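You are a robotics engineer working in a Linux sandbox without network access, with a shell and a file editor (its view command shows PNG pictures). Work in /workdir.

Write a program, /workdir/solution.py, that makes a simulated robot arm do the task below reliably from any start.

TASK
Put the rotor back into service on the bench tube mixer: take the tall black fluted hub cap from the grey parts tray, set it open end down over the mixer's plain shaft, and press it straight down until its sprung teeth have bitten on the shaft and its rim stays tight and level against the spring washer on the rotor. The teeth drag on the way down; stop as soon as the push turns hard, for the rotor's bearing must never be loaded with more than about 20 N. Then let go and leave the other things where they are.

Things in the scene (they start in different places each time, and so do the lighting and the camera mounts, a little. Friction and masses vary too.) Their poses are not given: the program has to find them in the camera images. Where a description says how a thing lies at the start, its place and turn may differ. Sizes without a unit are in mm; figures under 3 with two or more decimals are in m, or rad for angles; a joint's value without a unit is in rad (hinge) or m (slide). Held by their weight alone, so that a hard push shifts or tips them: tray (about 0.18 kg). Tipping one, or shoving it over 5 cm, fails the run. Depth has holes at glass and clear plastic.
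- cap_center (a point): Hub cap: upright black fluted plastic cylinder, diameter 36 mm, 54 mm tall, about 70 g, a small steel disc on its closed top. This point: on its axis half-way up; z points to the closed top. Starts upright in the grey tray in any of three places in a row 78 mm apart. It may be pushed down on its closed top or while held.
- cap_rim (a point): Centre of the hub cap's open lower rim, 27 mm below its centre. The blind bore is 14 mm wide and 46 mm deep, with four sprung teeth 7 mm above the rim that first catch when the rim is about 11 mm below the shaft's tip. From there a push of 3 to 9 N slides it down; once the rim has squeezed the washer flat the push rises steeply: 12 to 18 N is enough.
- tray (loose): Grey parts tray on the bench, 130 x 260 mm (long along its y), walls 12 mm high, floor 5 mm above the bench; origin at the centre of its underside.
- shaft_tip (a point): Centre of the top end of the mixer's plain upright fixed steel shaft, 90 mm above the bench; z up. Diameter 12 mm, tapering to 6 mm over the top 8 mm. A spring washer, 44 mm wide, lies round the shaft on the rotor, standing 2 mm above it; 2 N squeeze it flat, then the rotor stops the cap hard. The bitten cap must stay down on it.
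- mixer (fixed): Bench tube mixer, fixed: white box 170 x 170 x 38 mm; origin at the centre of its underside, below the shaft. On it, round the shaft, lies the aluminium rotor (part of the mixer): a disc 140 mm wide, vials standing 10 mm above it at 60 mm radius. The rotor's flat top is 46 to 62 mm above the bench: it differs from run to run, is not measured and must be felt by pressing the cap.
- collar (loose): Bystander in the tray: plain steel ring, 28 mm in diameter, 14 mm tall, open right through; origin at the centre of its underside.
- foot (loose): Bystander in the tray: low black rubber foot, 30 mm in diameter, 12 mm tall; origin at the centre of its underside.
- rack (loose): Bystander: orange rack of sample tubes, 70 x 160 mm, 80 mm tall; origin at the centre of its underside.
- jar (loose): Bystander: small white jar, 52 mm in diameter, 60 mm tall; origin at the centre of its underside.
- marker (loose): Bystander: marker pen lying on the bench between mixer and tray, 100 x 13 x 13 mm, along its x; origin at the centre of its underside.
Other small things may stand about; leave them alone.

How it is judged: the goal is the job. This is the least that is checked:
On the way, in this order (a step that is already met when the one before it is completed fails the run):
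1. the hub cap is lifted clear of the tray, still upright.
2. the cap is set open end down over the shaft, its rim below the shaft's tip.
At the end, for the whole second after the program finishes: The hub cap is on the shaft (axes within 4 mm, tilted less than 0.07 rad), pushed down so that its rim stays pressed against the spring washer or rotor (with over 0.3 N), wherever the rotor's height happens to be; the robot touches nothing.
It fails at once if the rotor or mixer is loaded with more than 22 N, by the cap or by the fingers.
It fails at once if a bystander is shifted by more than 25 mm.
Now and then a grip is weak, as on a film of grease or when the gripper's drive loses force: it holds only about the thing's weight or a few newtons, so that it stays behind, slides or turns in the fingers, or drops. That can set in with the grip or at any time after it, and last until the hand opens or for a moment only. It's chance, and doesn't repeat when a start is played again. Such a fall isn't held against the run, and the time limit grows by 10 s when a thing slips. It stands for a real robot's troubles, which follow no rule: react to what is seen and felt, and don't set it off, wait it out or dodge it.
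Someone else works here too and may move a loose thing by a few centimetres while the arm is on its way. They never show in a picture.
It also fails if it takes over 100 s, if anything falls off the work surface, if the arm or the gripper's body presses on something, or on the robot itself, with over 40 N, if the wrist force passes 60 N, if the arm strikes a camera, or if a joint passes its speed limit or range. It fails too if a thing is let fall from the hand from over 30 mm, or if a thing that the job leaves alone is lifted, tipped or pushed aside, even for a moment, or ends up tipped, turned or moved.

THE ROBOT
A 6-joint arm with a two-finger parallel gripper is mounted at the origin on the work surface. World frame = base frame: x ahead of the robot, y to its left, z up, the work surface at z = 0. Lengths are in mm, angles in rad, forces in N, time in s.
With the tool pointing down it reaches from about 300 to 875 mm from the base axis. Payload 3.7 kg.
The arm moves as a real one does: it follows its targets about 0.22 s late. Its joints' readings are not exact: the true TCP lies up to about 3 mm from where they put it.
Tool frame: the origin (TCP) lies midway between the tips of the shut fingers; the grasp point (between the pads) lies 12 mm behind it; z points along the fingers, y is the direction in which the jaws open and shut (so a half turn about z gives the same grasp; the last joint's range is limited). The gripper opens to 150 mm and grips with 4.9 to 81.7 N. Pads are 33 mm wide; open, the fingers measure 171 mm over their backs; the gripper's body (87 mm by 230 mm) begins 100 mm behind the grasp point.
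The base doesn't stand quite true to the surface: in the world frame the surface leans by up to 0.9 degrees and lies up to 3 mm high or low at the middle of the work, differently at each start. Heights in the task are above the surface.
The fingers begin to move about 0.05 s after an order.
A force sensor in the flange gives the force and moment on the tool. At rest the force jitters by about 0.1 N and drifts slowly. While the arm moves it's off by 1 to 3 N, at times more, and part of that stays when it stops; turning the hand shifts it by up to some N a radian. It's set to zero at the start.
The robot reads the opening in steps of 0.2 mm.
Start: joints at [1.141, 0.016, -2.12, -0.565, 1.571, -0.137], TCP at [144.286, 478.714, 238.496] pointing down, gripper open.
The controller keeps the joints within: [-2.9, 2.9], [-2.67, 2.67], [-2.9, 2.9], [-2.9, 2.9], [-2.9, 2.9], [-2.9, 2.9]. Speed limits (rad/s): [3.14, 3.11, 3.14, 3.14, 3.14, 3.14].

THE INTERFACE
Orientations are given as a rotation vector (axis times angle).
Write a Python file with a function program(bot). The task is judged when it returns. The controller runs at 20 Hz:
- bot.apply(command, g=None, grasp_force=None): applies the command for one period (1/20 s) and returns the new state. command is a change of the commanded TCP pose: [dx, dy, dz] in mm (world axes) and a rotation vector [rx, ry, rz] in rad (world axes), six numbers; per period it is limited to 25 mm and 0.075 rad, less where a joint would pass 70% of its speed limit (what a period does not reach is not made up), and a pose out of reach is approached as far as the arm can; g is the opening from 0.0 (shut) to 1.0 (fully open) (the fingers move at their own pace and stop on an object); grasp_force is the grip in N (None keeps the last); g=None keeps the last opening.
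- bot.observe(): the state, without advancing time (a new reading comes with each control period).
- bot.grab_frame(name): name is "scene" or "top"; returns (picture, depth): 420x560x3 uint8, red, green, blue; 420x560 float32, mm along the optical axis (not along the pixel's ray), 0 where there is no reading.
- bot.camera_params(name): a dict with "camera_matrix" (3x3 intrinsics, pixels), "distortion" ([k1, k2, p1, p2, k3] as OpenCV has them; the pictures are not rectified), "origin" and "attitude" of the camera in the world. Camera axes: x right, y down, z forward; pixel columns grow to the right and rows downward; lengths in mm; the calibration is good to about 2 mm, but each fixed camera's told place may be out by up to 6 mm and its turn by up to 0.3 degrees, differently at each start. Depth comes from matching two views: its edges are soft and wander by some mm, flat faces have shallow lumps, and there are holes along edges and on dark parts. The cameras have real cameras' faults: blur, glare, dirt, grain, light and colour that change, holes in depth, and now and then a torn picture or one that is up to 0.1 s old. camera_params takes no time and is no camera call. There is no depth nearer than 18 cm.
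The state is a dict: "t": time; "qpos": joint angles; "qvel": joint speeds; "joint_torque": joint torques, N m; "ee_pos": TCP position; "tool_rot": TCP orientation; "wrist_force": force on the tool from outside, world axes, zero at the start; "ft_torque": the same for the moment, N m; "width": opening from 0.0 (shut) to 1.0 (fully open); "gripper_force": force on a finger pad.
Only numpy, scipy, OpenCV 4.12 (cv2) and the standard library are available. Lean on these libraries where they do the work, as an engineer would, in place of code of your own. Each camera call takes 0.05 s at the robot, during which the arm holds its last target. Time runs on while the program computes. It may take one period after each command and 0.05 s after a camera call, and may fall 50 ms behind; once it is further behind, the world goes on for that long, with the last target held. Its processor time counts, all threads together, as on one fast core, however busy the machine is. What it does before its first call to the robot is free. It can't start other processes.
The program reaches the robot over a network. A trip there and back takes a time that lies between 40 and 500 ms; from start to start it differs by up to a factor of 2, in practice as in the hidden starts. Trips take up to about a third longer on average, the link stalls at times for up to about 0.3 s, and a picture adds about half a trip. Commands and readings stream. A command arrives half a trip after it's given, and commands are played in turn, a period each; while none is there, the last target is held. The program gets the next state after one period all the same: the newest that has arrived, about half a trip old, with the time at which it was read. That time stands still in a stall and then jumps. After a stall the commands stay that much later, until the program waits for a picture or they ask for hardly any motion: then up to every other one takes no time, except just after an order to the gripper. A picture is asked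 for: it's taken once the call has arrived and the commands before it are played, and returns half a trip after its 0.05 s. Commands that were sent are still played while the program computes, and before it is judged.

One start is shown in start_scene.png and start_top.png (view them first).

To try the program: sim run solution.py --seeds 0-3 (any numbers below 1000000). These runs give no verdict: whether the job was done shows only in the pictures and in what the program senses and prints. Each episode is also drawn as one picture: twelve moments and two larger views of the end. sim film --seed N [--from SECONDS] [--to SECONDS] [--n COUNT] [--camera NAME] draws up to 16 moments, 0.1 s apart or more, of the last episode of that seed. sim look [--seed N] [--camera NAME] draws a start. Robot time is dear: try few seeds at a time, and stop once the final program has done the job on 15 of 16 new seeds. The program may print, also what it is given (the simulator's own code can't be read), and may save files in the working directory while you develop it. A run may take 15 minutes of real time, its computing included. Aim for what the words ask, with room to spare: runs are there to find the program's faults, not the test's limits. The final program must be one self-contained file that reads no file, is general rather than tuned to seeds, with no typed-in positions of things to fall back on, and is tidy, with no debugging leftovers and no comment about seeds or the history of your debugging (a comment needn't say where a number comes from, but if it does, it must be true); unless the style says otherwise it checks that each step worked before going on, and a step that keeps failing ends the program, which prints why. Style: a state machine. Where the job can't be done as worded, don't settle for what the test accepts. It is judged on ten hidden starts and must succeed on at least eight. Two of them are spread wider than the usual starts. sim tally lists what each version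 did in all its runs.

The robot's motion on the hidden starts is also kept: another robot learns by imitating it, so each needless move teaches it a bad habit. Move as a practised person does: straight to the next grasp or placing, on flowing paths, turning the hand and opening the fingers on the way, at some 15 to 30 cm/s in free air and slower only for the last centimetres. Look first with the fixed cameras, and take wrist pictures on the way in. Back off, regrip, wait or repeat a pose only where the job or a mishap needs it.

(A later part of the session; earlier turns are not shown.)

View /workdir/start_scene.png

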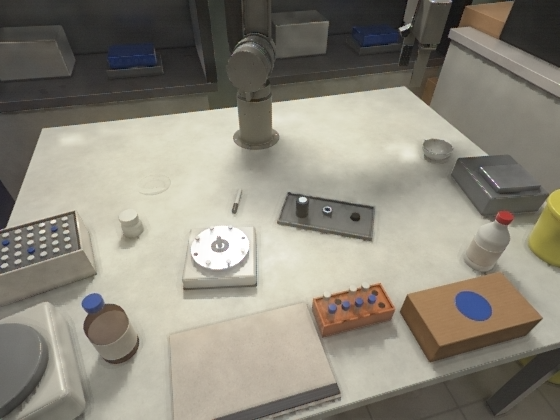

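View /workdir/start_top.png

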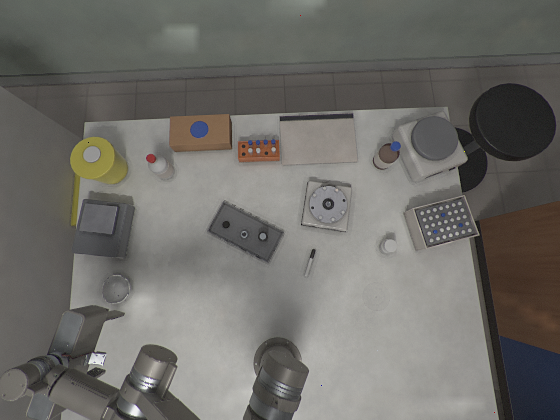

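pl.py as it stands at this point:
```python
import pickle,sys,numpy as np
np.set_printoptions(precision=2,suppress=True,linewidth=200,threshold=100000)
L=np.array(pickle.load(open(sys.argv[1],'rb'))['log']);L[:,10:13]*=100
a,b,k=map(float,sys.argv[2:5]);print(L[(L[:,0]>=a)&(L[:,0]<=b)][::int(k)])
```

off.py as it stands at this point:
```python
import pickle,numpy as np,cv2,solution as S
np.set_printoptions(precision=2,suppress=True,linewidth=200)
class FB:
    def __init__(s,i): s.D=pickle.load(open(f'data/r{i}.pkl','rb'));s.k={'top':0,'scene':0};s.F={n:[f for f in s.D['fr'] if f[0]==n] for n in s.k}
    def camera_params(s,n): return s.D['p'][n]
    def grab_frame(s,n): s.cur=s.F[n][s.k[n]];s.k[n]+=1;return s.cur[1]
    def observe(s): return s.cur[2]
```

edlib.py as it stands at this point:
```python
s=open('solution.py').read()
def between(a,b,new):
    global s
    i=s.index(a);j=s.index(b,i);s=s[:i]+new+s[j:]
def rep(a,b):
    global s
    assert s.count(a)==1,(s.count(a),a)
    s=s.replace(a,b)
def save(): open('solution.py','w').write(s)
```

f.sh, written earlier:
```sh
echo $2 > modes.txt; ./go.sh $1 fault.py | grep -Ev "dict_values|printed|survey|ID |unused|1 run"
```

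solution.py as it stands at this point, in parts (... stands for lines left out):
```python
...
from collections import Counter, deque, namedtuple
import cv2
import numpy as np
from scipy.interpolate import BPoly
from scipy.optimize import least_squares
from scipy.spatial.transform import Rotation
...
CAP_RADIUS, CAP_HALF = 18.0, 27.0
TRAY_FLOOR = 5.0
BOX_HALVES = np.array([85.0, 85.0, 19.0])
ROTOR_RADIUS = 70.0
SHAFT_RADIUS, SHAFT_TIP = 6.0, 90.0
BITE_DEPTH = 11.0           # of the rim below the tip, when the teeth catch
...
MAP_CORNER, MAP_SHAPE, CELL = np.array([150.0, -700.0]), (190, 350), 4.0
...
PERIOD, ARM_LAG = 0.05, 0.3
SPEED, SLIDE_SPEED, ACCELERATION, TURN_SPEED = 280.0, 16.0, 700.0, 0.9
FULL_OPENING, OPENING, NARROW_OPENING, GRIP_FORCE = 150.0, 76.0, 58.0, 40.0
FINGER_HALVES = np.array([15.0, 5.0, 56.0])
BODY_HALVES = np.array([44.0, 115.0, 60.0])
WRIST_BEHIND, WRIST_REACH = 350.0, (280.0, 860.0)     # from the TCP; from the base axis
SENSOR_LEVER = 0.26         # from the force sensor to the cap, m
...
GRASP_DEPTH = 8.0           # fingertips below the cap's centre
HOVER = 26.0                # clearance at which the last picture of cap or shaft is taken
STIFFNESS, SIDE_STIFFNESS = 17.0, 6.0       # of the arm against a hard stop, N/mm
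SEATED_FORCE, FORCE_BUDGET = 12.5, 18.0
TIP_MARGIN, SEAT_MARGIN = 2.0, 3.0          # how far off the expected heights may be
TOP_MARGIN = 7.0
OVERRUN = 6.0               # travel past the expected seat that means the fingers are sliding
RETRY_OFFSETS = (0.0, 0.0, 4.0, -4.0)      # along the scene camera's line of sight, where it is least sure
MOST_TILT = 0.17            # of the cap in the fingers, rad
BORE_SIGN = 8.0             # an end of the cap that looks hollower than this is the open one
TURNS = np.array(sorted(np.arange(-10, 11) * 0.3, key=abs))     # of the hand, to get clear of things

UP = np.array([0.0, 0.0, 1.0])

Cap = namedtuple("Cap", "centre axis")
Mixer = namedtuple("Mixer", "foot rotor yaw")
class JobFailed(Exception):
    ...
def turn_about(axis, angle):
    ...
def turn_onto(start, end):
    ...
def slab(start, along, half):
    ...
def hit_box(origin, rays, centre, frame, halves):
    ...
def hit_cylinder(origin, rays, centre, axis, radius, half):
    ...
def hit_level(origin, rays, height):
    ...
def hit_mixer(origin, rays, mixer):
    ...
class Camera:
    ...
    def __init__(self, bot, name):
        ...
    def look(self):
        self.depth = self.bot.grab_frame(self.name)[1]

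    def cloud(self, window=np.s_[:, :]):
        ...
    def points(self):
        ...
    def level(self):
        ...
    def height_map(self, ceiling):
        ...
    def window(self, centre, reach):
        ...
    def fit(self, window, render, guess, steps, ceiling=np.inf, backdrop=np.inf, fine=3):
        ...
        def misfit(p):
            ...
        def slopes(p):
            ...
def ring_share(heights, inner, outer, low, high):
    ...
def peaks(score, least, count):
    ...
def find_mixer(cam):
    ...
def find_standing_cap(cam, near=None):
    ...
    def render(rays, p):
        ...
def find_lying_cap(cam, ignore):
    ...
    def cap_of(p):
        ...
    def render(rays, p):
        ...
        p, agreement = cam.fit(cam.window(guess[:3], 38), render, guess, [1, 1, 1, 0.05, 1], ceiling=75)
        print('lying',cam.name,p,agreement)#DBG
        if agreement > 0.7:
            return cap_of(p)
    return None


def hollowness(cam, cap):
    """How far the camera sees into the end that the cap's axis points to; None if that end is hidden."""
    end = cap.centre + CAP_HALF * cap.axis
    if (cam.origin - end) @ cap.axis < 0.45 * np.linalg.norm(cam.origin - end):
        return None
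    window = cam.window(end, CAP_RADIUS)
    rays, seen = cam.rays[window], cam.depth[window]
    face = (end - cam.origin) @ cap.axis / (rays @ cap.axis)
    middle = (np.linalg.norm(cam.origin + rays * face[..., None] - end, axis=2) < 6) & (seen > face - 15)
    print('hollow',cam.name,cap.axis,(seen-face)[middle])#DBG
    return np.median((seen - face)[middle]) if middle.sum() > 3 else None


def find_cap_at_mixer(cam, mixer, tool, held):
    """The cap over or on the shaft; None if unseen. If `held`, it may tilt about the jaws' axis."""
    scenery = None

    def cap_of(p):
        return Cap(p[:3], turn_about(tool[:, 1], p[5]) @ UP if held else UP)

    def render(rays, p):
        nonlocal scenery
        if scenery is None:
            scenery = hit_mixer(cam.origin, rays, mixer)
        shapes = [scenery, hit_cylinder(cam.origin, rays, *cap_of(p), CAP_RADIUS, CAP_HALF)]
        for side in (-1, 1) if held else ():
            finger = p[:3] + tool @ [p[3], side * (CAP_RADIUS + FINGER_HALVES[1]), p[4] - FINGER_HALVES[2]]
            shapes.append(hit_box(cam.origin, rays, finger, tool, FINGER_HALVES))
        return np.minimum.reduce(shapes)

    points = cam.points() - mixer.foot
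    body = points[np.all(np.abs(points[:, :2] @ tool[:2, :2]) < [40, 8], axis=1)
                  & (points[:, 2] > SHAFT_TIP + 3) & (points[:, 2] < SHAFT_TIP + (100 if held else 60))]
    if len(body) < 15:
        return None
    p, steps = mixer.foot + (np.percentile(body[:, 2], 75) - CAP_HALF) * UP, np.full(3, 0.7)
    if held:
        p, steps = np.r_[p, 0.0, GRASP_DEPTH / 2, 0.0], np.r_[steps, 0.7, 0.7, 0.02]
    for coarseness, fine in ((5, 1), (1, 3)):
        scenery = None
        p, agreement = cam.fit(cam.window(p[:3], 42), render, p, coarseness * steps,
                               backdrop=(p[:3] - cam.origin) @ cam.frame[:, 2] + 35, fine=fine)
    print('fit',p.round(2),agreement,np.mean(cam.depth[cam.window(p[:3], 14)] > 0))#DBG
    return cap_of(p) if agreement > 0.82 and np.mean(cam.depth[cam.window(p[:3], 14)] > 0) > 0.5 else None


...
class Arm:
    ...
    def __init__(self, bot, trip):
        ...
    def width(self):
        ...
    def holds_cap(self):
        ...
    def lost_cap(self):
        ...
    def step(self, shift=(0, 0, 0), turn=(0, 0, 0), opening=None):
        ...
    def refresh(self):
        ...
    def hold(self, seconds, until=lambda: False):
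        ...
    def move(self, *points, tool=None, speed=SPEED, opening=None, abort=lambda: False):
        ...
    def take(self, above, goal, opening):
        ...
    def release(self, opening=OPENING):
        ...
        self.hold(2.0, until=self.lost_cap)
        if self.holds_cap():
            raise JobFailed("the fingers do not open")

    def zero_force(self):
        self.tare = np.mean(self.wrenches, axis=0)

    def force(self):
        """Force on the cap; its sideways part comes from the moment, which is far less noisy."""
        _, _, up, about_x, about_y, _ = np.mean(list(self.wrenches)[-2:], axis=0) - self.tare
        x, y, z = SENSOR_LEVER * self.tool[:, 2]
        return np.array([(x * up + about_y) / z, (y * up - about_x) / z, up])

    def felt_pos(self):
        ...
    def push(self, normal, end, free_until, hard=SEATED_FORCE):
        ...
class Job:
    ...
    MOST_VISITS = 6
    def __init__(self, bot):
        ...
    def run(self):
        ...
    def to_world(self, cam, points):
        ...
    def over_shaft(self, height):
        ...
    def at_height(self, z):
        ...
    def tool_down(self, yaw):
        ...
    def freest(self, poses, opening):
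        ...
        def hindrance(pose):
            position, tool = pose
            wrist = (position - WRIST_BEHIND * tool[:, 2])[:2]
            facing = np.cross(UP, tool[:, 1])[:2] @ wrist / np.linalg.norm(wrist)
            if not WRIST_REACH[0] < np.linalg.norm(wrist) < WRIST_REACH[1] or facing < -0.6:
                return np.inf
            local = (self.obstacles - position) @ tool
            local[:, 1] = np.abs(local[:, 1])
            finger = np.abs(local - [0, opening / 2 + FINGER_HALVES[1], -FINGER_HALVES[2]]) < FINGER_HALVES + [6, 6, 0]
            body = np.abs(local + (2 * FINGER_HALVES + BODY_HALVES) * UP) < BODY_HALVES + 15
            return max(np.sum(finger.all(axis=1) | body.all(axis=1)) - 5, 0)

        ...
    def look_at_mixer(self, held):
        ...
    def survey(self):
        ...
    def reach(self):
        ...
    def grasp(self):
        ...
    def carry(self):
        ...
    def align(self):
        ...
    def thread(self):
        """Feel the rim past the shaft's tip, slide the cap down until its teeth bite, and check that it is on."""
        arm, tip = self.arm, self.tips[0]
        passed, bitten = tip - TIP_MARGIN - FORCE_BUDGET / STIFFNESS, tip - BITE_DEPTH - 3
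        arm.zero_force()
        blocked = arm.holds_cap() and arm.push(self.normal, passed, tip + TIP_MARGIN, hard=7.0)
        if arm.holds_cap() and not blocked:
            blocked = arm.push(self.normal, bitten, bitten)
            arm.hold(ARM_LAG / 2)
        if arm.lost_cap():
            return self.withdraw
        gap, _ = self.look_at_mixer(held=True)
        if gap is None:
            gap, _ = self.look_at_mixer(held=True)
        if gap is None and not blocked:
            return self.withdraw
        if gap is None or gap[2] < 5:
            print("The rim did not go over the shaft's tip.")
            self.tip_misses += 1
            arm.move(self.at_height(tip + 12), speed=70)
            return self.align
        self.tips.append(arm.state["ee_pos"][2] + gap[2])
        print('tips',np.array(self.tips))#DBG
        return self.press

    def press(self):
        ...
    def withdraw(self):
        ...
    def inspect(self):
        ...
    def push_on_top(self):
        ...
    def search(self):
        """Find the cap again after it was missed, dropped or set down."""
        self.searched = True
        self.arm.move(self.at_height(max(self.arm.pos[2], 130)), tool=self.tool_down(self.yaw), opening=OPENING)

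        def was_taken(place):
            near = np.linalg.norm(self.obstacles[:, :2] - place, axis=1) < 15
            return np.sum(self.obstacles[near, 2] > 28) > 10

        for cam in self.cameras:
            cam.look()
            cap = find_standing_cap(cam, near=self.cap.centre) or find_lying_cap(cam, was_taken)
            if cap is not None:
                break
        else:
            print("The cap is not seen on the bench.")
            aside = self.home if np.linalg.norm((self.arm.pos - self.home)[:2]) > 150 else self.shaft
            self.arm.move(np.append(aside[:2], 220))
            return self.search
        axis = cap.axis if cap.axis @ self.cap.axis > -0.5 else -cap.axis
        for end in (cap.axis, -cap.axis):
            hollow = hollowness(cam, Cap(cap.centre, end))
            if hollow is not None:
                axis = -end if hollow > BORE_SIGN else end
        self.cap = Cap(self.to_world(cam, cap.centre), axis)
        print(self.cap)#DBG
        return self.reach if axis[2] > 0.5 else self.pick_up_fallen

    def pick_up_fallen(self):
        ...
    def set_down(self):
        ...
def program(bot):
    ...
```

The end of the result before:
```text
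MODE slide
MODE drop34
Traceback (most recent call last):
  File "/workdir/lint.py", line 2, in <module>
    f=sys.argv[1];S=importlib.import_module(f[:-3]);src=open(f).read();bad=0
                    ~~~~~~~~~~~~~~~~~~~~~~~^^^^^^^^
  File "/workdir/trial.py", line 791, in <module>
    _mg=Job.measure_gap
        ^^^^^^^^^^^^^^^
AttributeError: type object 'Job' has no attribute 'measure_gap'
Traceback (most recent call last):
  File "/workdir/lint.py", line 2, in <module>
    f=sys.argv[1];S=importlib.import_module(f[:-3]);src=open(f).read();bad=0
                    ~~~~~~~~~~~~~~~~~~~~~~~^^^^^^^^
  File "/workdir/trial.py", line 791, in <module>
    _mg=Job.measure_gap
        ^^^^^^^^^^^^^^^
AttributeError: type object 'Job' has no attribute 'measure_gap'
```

```bash
cd /workdir; sed -i 's/measure_gap/look_at_mixer/' fault.py; sed -i 's/facing < -0.6/facing < -0.1/' solution.py; bash f.sh 16 slide;  bash f.sh 19 drop34
```

```text
MODE slide
seed 16: ran (33.23 s, 0.51 s of it while the program computed)
  peaks (forces smoothed over 0.04 s; joint_speed as a share of its limit): {'wrist_N': 14.2, 'joint_speed': 0.2}
    MODE slide
    0.73 reach [144.07 478.23 237.97]
    costs [0]
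    moved [-1.28  0.03  0.  ]
    3.54 grasp [558.05 232.05  84.39]
    5.28 carry [558.04 231.99  23.39]
    7.47 align [ 533.21 -165.15  136.89]
    fit [ 532.55 -161.27  140.04    6.41    4.84   -0.03] 0.9133448873483535 0.9897959183673469
    gap [  4.95  -0.44 -24.04]
    8.84 thread [ 538.5  -164.57  115.63]
    fit [ 538.37 -161.55  103.74    5.91    3.44    0.02] 0.9282627484874676 0.9948979591836735
    gap [-0.87 -0.16 12.27]
    tips [113.63 112.25]
    13.22 press [ 538.49 -164.67   99.35]
    PRESS False [-5. -5.] [-6.1 -6.1]
    20.39 withdraw [ 538.34 -164.93   77.2 ]
    21.64 inspect [ 538.39 -164.34  171.89]
    fit [ 536.48 -162.33  104.3 ] 0.9670418006430869 0.9945054945054945
    gap [ 1.02  0.62 11.71]
    proud 17.928247713874534
    The cap is on the shaft but not home.
    22.07 push_on_top [ 538.39 -164.34  171.89]
    TOP True 0.240673152024371
    30.73 withdraw [ 533.11 -165.24  114.62]
    31.38 inspect [ 533.14 -164.88  171.89]
    fit [ 537.87 -162.07   85.81] 0.9672544080604534 0.9835164835164835
    gap [-0.36  0.36 30.2 ]
    proud -0.5608679074838037
    The cap is seated on the rotor.
seed 16 drawn, picture: /workdir/pics/film_37_16.png
MODE drop34
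seed 19: ran (57.18 s, 1.35 s of it while the program computed)
  peaks (forces smoothed over 0.04 s; joint_speed as a share of its limit): {'wrist_N': 45.03, 'joint_speed': 0.34}
    MODE drop34
    0.99 reach [144.06 478.22 237.96]
    costs [0]
    moved [ 0.44 -0.08  0.  ]
    3.96 grasp [580.66 153.91  85.72]
    5.84 carry [580.73 153.97  24.72]
    7.74 align [ 453.24 -126.33  136.15]
    The cap has slipped out of the fingers.
    8.04 withdraw [ 453.24 -126.33  136.15]
    8.55 inspect [ 452.97 -126.59  167.27]
    The cap is not seen at the shaft.
    The cap is not seen at the shaft.
    9.59 search [ 452.97 -126.59  167.27]
    lying scene [531.01 -17.2   18.11   1.27  -0.6 ] 0.9320388349514563
    Cap(centre=array([535.6 , -15.61,  17.03]), axis=array([0.29, 0.96, 0.  ]))
    9.84 pick_up_fallen [ 452.97 -126.59  167.27]
    costs [0]
    13.82 set_down [532.68 -25.17  20.03]
    costs [0]
    23.67 search [569.12 116.57 117.5 ]
    hollow scene [0. 0. 1.] [6.   5.34 7.04 6.85 4.99 8.08]
    Cap(centre=array([579.93, 161.75,  32.77]), axis=array([0., 0., 1.]))
    25.67 reach [569.02 116.46 130.  ]
    costs [0]
    moved [-0.52  0.45 -0.  ]
    27.01 grasp [579.93 161.75  85.77]
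    28.88 carry [580.   161.82  24.77]
    30.83 align [ 451.89 -129.31  132.27]
    fit [ 449.57 -125.52  142.12    2.54   12.39   -0.04] 0.8942598187311178 0.9940828402366864
    gap [ -1.25  -4.41 -25.42]
    32.32 thread [ 451.34 -132.56  109.61]
    fit [ 454.75 -134.03  117.14    1.24    9.96   -0.05] 0.9199604743083004 0.9940828402366864
    gap [-6.43  4.1  -0.44]
    The rim did not go over the shaft's tip.
    39.04 align [ 451.25 -132.64  119.61]
    fit [ 447.76 -130.78  133.63    1.88    9.59   -0.11] 0.8851774530271399 0.9585798816568047
    gap [  0.56   0.85 -16.93]
    40.42 thread [ 451.97 -131.02  104.75]
    fit [ 448.89 -129.72  117.8     2.83    8.88   -0.05] 0.90935960591133 0.9822485207100592
    gap [-0.57 -0.2  -1.1 ]
    The rim did not go over the shaft's tip.
    44.42 align [ 451.88 -131.1   114.75]
    fit [ 449.06 -129.29  131.12    2.03    8.52   -0.08] 0.908256880733945 1.0
    gap [ -0.74  -0.64 -14.42]
    45.73 thread [ 455.32 -131.59  102.56]
    fit [ 452.06 -130.59  116.92    2.98    6.78   -0.08] 0.8964467005076142 1.0
    gap [-3.74  0.67 -0.21]
    The rim did not go over the shaft's tip.
    48.19 align [ 455.23 -131.67  112.56]
    fit [ 452.12 -130.01  129.09    1.8    10.08   -0.05] 0.9154013015184381 0.8757396449704142
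    gap [ -3.8    0.09 -12.39]
    49.48 thread [ 447.7  -130.14  102.37]
    fit [ 445.26 -128.78  117.63    2.95    9.05   -0.02] 0.9073514602215509 0.9940828402366864
    gap [ 3.06 -1.15 -0.93]
    The rim did not go over the shaft's tip.
    51.77 align [ 447.62 -130.23  112.37]
    fit [ 443.51 -127.91  128.51    2.52   11.52   -0.09] 0.9116186693147964 0.9871794871794872
    gap [  4.81  -2.01 -11.81]
    53.06 thread [ 452.6  -131.6   102.78]
    fit [ 450.32 -130.37  118.85    1.71   10.66   -0.06] 0.9140225179119754 0.9822485207100592
    gap [-2.    0.44 -2.15]
    The rim did not go over the shaft's tip.
    Stopped: step 'align' was tried 6 times.
seed 19 drawn, picture: /workdir/pics/film_38_19.png
```

```bash
cd /workdir; python3 pl.py data/r19.pkl 31.5 39.5 3 | cut -c1-130; cp data/r19.pkl data/r1019.pkl
cat > v6.py <<'E'
from off import *
import io,contextlib
for i in list(range(0,19)):
    b=FB(i);o=[]
    for n in('scene','top'):
        c=S.Camera(b,n)
        for k in range(2 if n=='scene' else 1):
            if k:c.look()
            with contextlib.redirect_stdout(io.StringIO()): o.append(S.hollowness(c,S.find_standing_cap(c)) or -99)
    print(i,np.array(o))
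b=FB(19);c=S.Camera(b,'scene');T=[]
for f in b.F['scene']:
    t=f[2]['t']
    if t<4.5 or 23<t<40:
        w=c.window(np.array([580,160,32.]) if t<30 else np.array([450,-130,120.]),50);c.depth=f[1][1]
        h=cv2.applyColorMap(np.clip((c.cloud(w)[...,2]-(0 if t<30 else 100))*3.5,0,255).astype(np.uint8),cv2.COLORMAP_TURBO)
        T.append(np.vstack([cv2.resize(f[1][0][w][...,::-1],(260,260),interpolation=2),cv2.resize(h,(260,260),interpolation=0)]))
cv2.imwrite('v.png',np.hstack(T))
E
python3 v6.py
```

View /workdir/v.png

```text
[[  31.82  451.88 -129.4   132.02  452.22 -128.61  132.89    0.86   -0.71   -0.88   -2.23    0.47   -0.1    34.91   23.93]
 [  31.97  451.55 -131.08  125.95  452.16 -128.75  132.85    0.85   -0.85   -0.63   -2.7    -0.3     1.08   34.91   23.93]
 [  32.12  451.34 -132.39  116.19  452.13 -128.79  132.82    0.92   -0.56   -0.92   -2.01    2.02   -1.25   34.91   23.93]
 [  32.27  451.34 -132.56  109.89  452.22 -128.93  132.67    1.07   -0.48   -0.55   -2.1     0.51    0.36   34.91   23.93]
 [  32.42  451.35 -132.56  109.13  452.35 -130.03  129.58    0.71   -1.58    0.06   -1.24   -0.07    2.4    34.91   23.93]
 [  32.57  451.35 -132.55  108.65  451.71 -131.23  121.3     0.48   -1.1    -0.79   -2.29    1.44    0.55   34.91   23.93]
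 [  32.73  451.35 -132.55  108.58  451.03 -131.65  112.96    0.54   -1.47   -0.95   -2.59    1.63    1.75   34.91   23.93]
 [  32.87  451.35 -132.55  108.56  451.38 -131.91  110.55    0.48   -1.15   -0.76   -4.17    0.75    1.56   34.91   23.93]
 [  33.02  451.35 -132.55  108.56  451.68 -132.04  109.84    0.78   -1.16   -0.69   -1.91    0.94    3.     34.91   23.93]
 [  33.17  451.36 -132.55  108.32  451.93 -132.17  109.74    0.48   -1.14    1.68    5.96    7.84    0.64   34.91   23.93]
 [  33.32  451.36 -132.55  107.79  452.01 -132.18  109.64    0.01   -0.7     2.08    5.74   -0.52    2.26   34.91   23.93]
 [  33.47  451.36 -132.54  107.68  451.88 -132.14  109.42    0.65   -1.02    1.82   -6.66   -2.14    1.43   34.91   23.93]
 [  33.62  451.36 -132.54  107.65  451.75 -132.11  109.15    0.49   -1.23    2.54   -3.55    1.45    0.84   34.91   23.93]
 [  33.77  451.36 -132.54  107.65  451.62 -132.08  108.6     0.67   -1.38    2.05   -7.52    1.05    0.54   34.91   23.93]
 [  33.92  451.36 -132.54  107.52  451.59 -132.07  108.31    0.68   -1.37    2.56  -10.57    0.25    1.44   34.91   23.93]
 [  34.07  451.37 -132.54  107.    451.6  -132.07  108.24    0.45   -1.66    2.2    -8.57    1.53    0.38   34.91   23.93]
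 [  34.22  451.37 -132.54  106.82  451.6  -132.07  108.22    0.65   -1.35    2.43   -9.29    2.67    0.72   34.91   23.93]
 [  34.37  451.37 -132.54  106.77  451.6  -132.08  108.14    0.59   -1.24    2.31   -8.79    1.57    1.78   34.91   23.93]
 [  34.52  451.37 -132.54  106.76  451.59 -132.06  107.77    0.72   -1.52    2.07   -8.53   -0.65    1.36   34.91   23.93]
 [  34.67  451.37 -132.54  106.66  451.57 -132.06  107.45    0.87   -1.36    2.07  -10.06    2.37    0.3    34.91   23.93]
 [  34.82  451.38 -132.53  106.2   451.57 -132.06  107.34    0.71   -1.38    2.12   -8.13    2.14    0.81   34.91   23.93]
 [  34.97  451.38 -132.53  105.96  451.58 -132.07  107.32    0.48   -1.69    2.25   -4.62    2.08   -0.28   34.91   23.93]
 [  35.12  451.38 -132.53  105.89  451.59 -132.07  107.26    0.85   -1.48    2.14   -4.63   -0.98   -0.52   34.91   23.93]
 [  35.27  451.38 -132.53  105.88  451.59 -132.07  106.95    0.35   -0.84    2.25   -1.81   -0.17   -0.01   34.91   23.93]
 [  35.42  451.38 -132.53  105.81  451.58 -132.08  106.63    0.95   -0.81    2.22   -0.1     1.95    1.45   34.91   23.93]
 [  35.57  451.38 -132.53  105.41  451.56 -132.07  106.46    0.92   -1.04    1.93   -0.51    1.37   -0.75   34.91   23.93]
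 [  35.72  451.38 -132.52  105.11  451.57 -132.07  106.43    1.22   -1.19    2.14    1.52    1.46    0.66   34.91   23.93]
 [  35.87  451.39 -132.52  105.02  451.59 -132.07  106.38    0.64   -0.7     2.46    2.51    0.36    1.09   34.91   23.93]
 [  36.02  451.39 -132.52  105.01  451.61 -132.08  106.14    1.34   -0.75    2.05    3.6    -2.33   -1.14   34.91   23.93]
 [  36.17  451.39 -132.52  104.94  451.58 -132.07  105.79    0.71   -1.07    2.3     4.12   -3.82    0.22   34.91   23.93]
 [  36.32  451.39 -132.52  104.61  451.57 -132.08  105.61    1.05   -0.78    2.5     4.25   -1.01    1.76   34.91   23.93]
 [  36.47  451.39 -132.51  104.01  451.57 -132.06  105.55    0.92   -0.94    2.18    6.93    0.85    0.94   34.91   23.93]
 [  36.62  451.41 -132.5   102.09  451.59 -132.08  105.51    0.61   -0.84    2.54    6.01   -0.02    0.42   34.91   23.93]
 [  36.77  451.43 -132.48   99.69  451.61 -132.09  105.31    0.6    -0.6     2.48    7.89   -1.9     2.03   34.91   23.93]
 [  36.92  451.45 -132.46   97.29  451.62 -132.08  104.84    0.58   -0.73    2.66   13.71   -1.13    1.07   34.91   23.93]
 [  37.07  451.47 -132.44   94.89  451.66 -132.1   103.57    0.43   -0.83    2.5    13.19   -3.1     2.14   34.91   23.93]
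 [  37.22  451.48 -132.43   93.61  453.13 -132.9   103.     -3.33    0.38   17.67   40.98   88.25    2.2    34.73   40.  ]
 [  38.5   451.48 -132.43   93.88  458.89 -135.18  101.46   -2.78    1.93   43.05   81.37   81.31    1.16   34.73   40.  ]
 [  38.65  451.43 -132.48  100.11  458.88 -135.17  101.45   -3.08    1.72   42.94   78.69   81.31    2.11   34.73   40.  ]
 [  38.8   451.34 -132.56  109.86  458.89 -135.17  101.46   -2.98    1.51   43.02   81.06   80.12    1.83   34.73   40.  ]
 [  38.95  451.27 -132.63  118.26  458.88 -135.17  101.46   -2.97    1.38   42.64   76.51   76.18    1.78   34.73   40.  ]
 [  39.1   451.26 -132.64  119.61  456.52 -134.24  101.88    4.74   -3.5    14.89  -45.85 -101.7     1.41   34.73   39.99]
 [  39.25  451.26 -132.64  119.61  450.32 -131.4   103.67    1.05   -1.28   -0.79    0.29    4.55    0.03   34.73   39.99]]
0 [1.76 3.09 2.74]
1 [7.67 7.81 3.06]
2 [4.2  4.19 2.79]
3 [ 1.55  1.17 -0.06]
4 [4.85 7.04 2.5 ]
5 [ 0.88 -1.05  2.18]
6 [-0.86 -1.77  1.05]
7 [-0.55  0.3   3.06]
8 [5.48 3.14 1.85]
9 [ 0.49 -1.75  2.08]
10 [3.14 1.21 1.38]
11 [-99.     1.56   0.13]
12 [8.28 5.27 1.61]
13 [3.96 1.94 0.92]
14 [2.39 3.86 1.97]
15 [ 2.89  3.95 -0.5 ]
16 [1.47 8.61 2.59]
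17 [ 1.81  0.95 -2.24]
18 [4.75 5.85 0.73]
```

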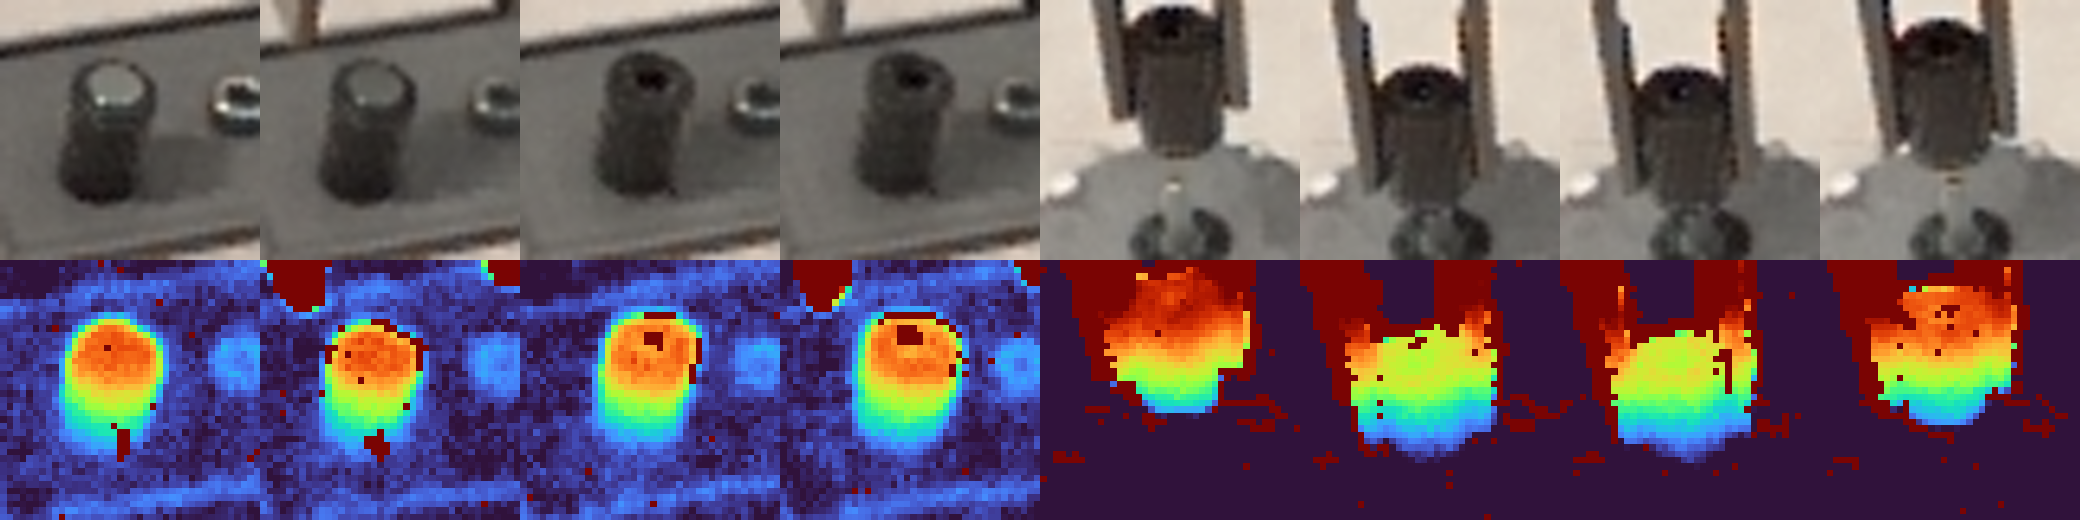

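```bash
cd /workdir; grep -c "def hollowness" solution.py; python3 - <<'E'
from edlib import *
between('def hollowness','def find_cap_at_mixer','''def shows_bore(cam, cap):
    """Whether the end that the cap's axis points to has the bore's dark spot; None if that end is hidden."""
    end = cap.centre + (CAP_HALF - 1) * cap.axis
    if (cam.origin - end) @ cap.axis < 0.45 * np.linalg.norm(cam.origin - end):
        return None
    window = cam.window(end, CAP_RADIUS)
    rays, grey = cam.rays[window], cam.picture[window].mean(axis=2)
    face = (end - cam.origin) @ cap.axis / (rays @ cap.axis)
    radius = np.linalg.norm(cam.origin + rays * face[..., None] - end, axis=2)
    print('bore',cam.name,round(np.percentile(grey[radius < 7], 20) / np.median(grey[(radius > 7) & (radius < 15)]),2))#DBG
    return np.percentile(grey[radius < 7], 20) < BORE_SHADE * np.median(grey[(radius > 7) & (radius < 15)])


''')
rep('self.depth = self.bot.grab_frame(self.name)[1]','self.picture, self.depth = self.bot.grab_frame(self.name)')
rep('''            hollow = hollowness(cam, Cap(cap.centre, end))
            if hollow is not None:
                axis = -end if hollow > BORE_SIGN else end''','''            is_open = shows_bore(cam, Cap(cap.centre, end))
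            if is_open is not None:
                axis = -end if is_open else end''')
between('BORE_SIGN =','TURNS =',"BORE_SHADE = 0.78           # the bore's brightness is under this share of the rim's\n")
rep('''        blocked = arm.holds_cap() and arm.push(self.normal, passed, tip + TIP_MARGIN, hard=7.0)
''','''        # A rim that lands on the tip pushes back hard, or only lightly if the cap slides in the fingers.
        blocked = arm.holds_cap() and (arm.push(self.normal, passed, tip + TIP_MARGIN, hard=5.0)
                                       or arm.force(samples=6)[2] > 1.6)
''')
rep('def force(self):','def force(self, samples=2):')
rep('[-2:], axis=0) - self.tare','[-samples:], axis=0) - self.tare')
rep("> 0) > 0.5 else None","> 0) > 0.3 else None")
save()
E
cat > v6.py <<'E'
from off import *
import io,contextlib
for i in list(range(0,19))+[1019]:
    b=FB(i);o=io.StringIO()
    for n in('scene','top'):
        c=S.Camera(b,n)
        for k in range((2 if i<99 else 6) if n=='scene' else 1):
            if k:c.look()
            cap=S.find_standing_cap(c)
            with contextlib.redirect_stdout(o): cap and S.shows_bore(c,cap)
    print(i,o.getvalue().replace('\nbore',''))
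E
python3 v6.py; cat >> fault.py <<'E'
_tk=Arm.take
def _t(s,above,goal,o):
    if _st['n']==0 and _mode=='high': goal=goal+[0,0,18]
    if _st['n']==0 and _mode=='tilt': s.move(above,tool=s.tool@turn_about([0,1,0],.33))
    return _tk(s,above,goal,o)
Arm.take=_t
E
bash f.sh 19 drop34;bash f.sh 20 high; bash f.sh 21 tilt
```

```text
1
0 bore scene 1.34 scene 1.28 top 1.06

1 bore scene 1.3 scene 1.3 top 1.4

2 bore scene 1.0 scene 0.98 top 1.41

3 bore scene 1.18 scene 1.15 top 1.36

4 bore scene 1.1 scene 1.12 top 1.35

5 bore scene 1.28 scene 1.16 top 1.31

6 bore scene 1.35 scene 1.16 top 1.46

7 bore scene 1.19 scene 1.17 top 1.44

8 bore scene 1.11 scene 1.12 top 1.28

9 bore scene 1.17 scene 1.12 top 1.13

10 bore scene 1.27 scene 1.2 top 1.48

11 bore scene 1.16 scene 1.22 top 1.2

12 bore scene 1.22 scene 1.18 top 1.32

13 bore scene 1.42 scene 1.24 top 1.58

14 bore scene 1.14 scene 1.08 top 1.35

15 bore scene 1.23 scene 1.26 top 1.21

16 bore scene 1.28 scene 1.15 top 1.25

17 bore scene 1.01 scene 1.0 top 1.3

18 bore scene 0.96 scene 1.01 top 1.25

1019 bore scene 1.27 scene 1.17 scene 0.27 top 1.46

MODE drop34
seed 19: ran (47.41 s, 0.78 s of it while the program computed)
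  peaks (forces smoothed over 0.04 s; joint_speed as a share of its limit): {'wrist_N': 13.96, 'joint_speed': 0.33}
    MODE drop34
    0.94 reach [144.07 478.23 237.97]
    costs [0]
    moved [ 0.21 -1.2  -0.01]
    3.90 grasp [580.66 153.91  85.72]
    5.78 carry [580.73 153.97  24.72]
    7.68 align [ 453.24 -126.33  136.15]
    The cap has slipped out of the fingers.
    7.99 withdraw [ 453.24 -126.33  136.15]
    8.48 inspect [ 452.97 -126.59  167.27]
    The cap is not seen at the shaft.
    The cap is not seen at the shaft.
    9.54 search [ 452.97 -126.59  167.27]
    lying scene [531.89  55.8   17.03   1.21   0.82] 0.890625
    Cap(centre=array([536.48,  57.4 ,  16.56]), axis=array([0.35, 0.94, 0.  ]))
    9.79 pick_up_fallen [ 452.97 -126.59  167.27]
    costs [0]
    13.81 set_down [532.96  48.04  19.56]
    costs [0]
    24.71 search [566.75 117.28 116.36]
    bore scene 1.09
    Cap(centre=array([581.27, 159.82,  32.77]), axis=array([0., 0., 1.]))
    26.66 reach [566.63 117.16 130.  ]
    costs [0]
    moved [ 1.48 -0.92  0.01]
    27.93 grasp [581.27 159.82  85.77]
    29.82 carry [581.34 159.89  24.77]
    31.82 align [ 451.89 -129.31  132.27]
    fit [ 448.46 -126.11  140.14    3.69    7.06    0.02] 0.9058577405857741 0.9585798816568047
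    gap [ -0.14  -3.82 -23.44]
    33.33 thread [ 452.39 -132.06  111.55]
    fit [ 447.9  -130.83  103.59    2.14    3.23   -0.  ] 0.9323076923076923 0.9940828402366864
    gap [ 0.42  0.91 13.11]
    tips [109.55 109.36]
    38.21 press [ 452.53 -131.92   95.25]
    PRESS True [-0.47 -0.47] [-2.24 -2.24]
    44.07 withdraw [ 452.72 -131.74   72.35]
    45.42 inspect [ 451.9  -132.52  167.27]
    fit [ 448.74 -129.78   82.56] 0.9799086757990868 1.0
    gap [-0.42 -0.15 34.15]
    proud 0.7253606587386301
    The cap is seated on the rotor.
seed 19 drawn, picture: /workdir/pics/film_39_19.png
MODE high
seed 20: ran (23.52 s, 0.53 s of it while the program computed)
  peaks (forces smoothed over 0.04 s; joint_speed as a share of its limit): {'wrist_N': 13.46, 'joint_speed': 0.17}
    MODE high
    0.88 reach [144.07 478.22 237.97]
    costs [0]
    moved [ 1.34 -0.2   0.02]
    3.59 grasp [545.86 254.49  82.44]
    5.33 carry [545.94 254.39  39.44]
    8.12 align [ 487.88 -315.33  138.88]
    fit [ 486.95 -318.58  124.12    4.84  -11.68   -0.02] 0.9338235294117647 0.9777777777777777
    gap [ 3.69  2.13 -7.67]
    9.41 thread [ 491.99 -312.22  133.96]
    fit [ 490.86 -317.75  104.16    3.87  -15.7    -0.01] 0.9432624113475178 0.9846938775510204
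    gap [-0.22  1.3  12.29]
    tips [131.96 130.82]
    14.08 press [ 492.16 -312.42  117.65]
    PRESS True [0.04 0.04] [-2.18 -2.18]
    20.34 withdraw [ 491.18 -311.55   98.93]
    21.54 inspect [ 490.4  -310.63  173.88]
    fit [ 490.6  -316.33   85.03] 0.9845150774246129 0.9948979591836735
    gap [ 0.04 -0.12 31.42]
    proud -1.1491548640984774
    The cap is seated on the rotor.
seed 20 drawn, picture: /workdir/pics/film_40_20.png
MODE tilt
seed 21: ran (41.43 s, 0.61 s of it while the program computed)
  peaks (forces smoothed over 0.04 s; joint_speed as a share of its limit): {'wrist_N': 13.53, 'joint_speed': 0.5}
    MODE tilt
    0.84 reach [144.06 478.23 237.97]
    costs [0]
    moved [-0.68 -1.5   0.01]
    3.98 grasp [617.23 118.76  86.17]
    6.41 carry [617.16 118.73  25.17]
    8.26 align [ 573.77 -155.69  137.51]
    fit [ 569.21 -157.9   138.27    4.33    3.27   -0.28] 0.9 0.9904761904761905
    gap [  1.81  -0.68 -22.19]
    The cap has turned in the fingers.
    9.03 set_down [ 573.77 -155.69  137.51]
    costs [0]
    20.20 search [607.22 120.6  134.55]
    bore scene 1.16
    Cap(centre=array([618.67, 117.36,  33.16]), axis=array([0., 0., 1.]))
    20.75 reach [607.22 120.6  134.55]
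    costs [0]
    moved [ 0.43 -0.17 -0.  ]
    21.88 grasp [618.67 117.36  86.16]
    23.69 carry [618.6  117.33  25.16]
    25.48 align [ 573.77 -155.69  137.51]
    fit [ 569.46 -157.55  138.6     3.65    5.32    0.06] 0.9170692431561996 0.9952380952380953
    gap [  1.56  -1.03 -22.52]
    26.85 thread [ 575.59 -155.67  117.78]
    fit [ 571.01 -158.57  102.74    5.07   -0.84   -0.03] 0.9128329297820823 0.9897959183673469
    gap [ 0.01 -0.01 13.33]
    tips [115.78 115.67]
    31.47 press [ 575.45 -155.73  101.45]
    PRESS True [-1.02 -1.02] [-2.88 -2.88]
    38.23 withdraw [ 574.94 -156.59   71.39]
    39.53 inspect [ 575.81 -156.24  172.51]
    fit [ 571.6  -159.14   69.83] 0.9788679245283018 1.0
    gap [-0.58  0.56 46.24]
    proud -4.791791287719732
    The cap is seated on the rotor.
seed 21 drawn, picture: /workdir/pics/film_41_21.png
```

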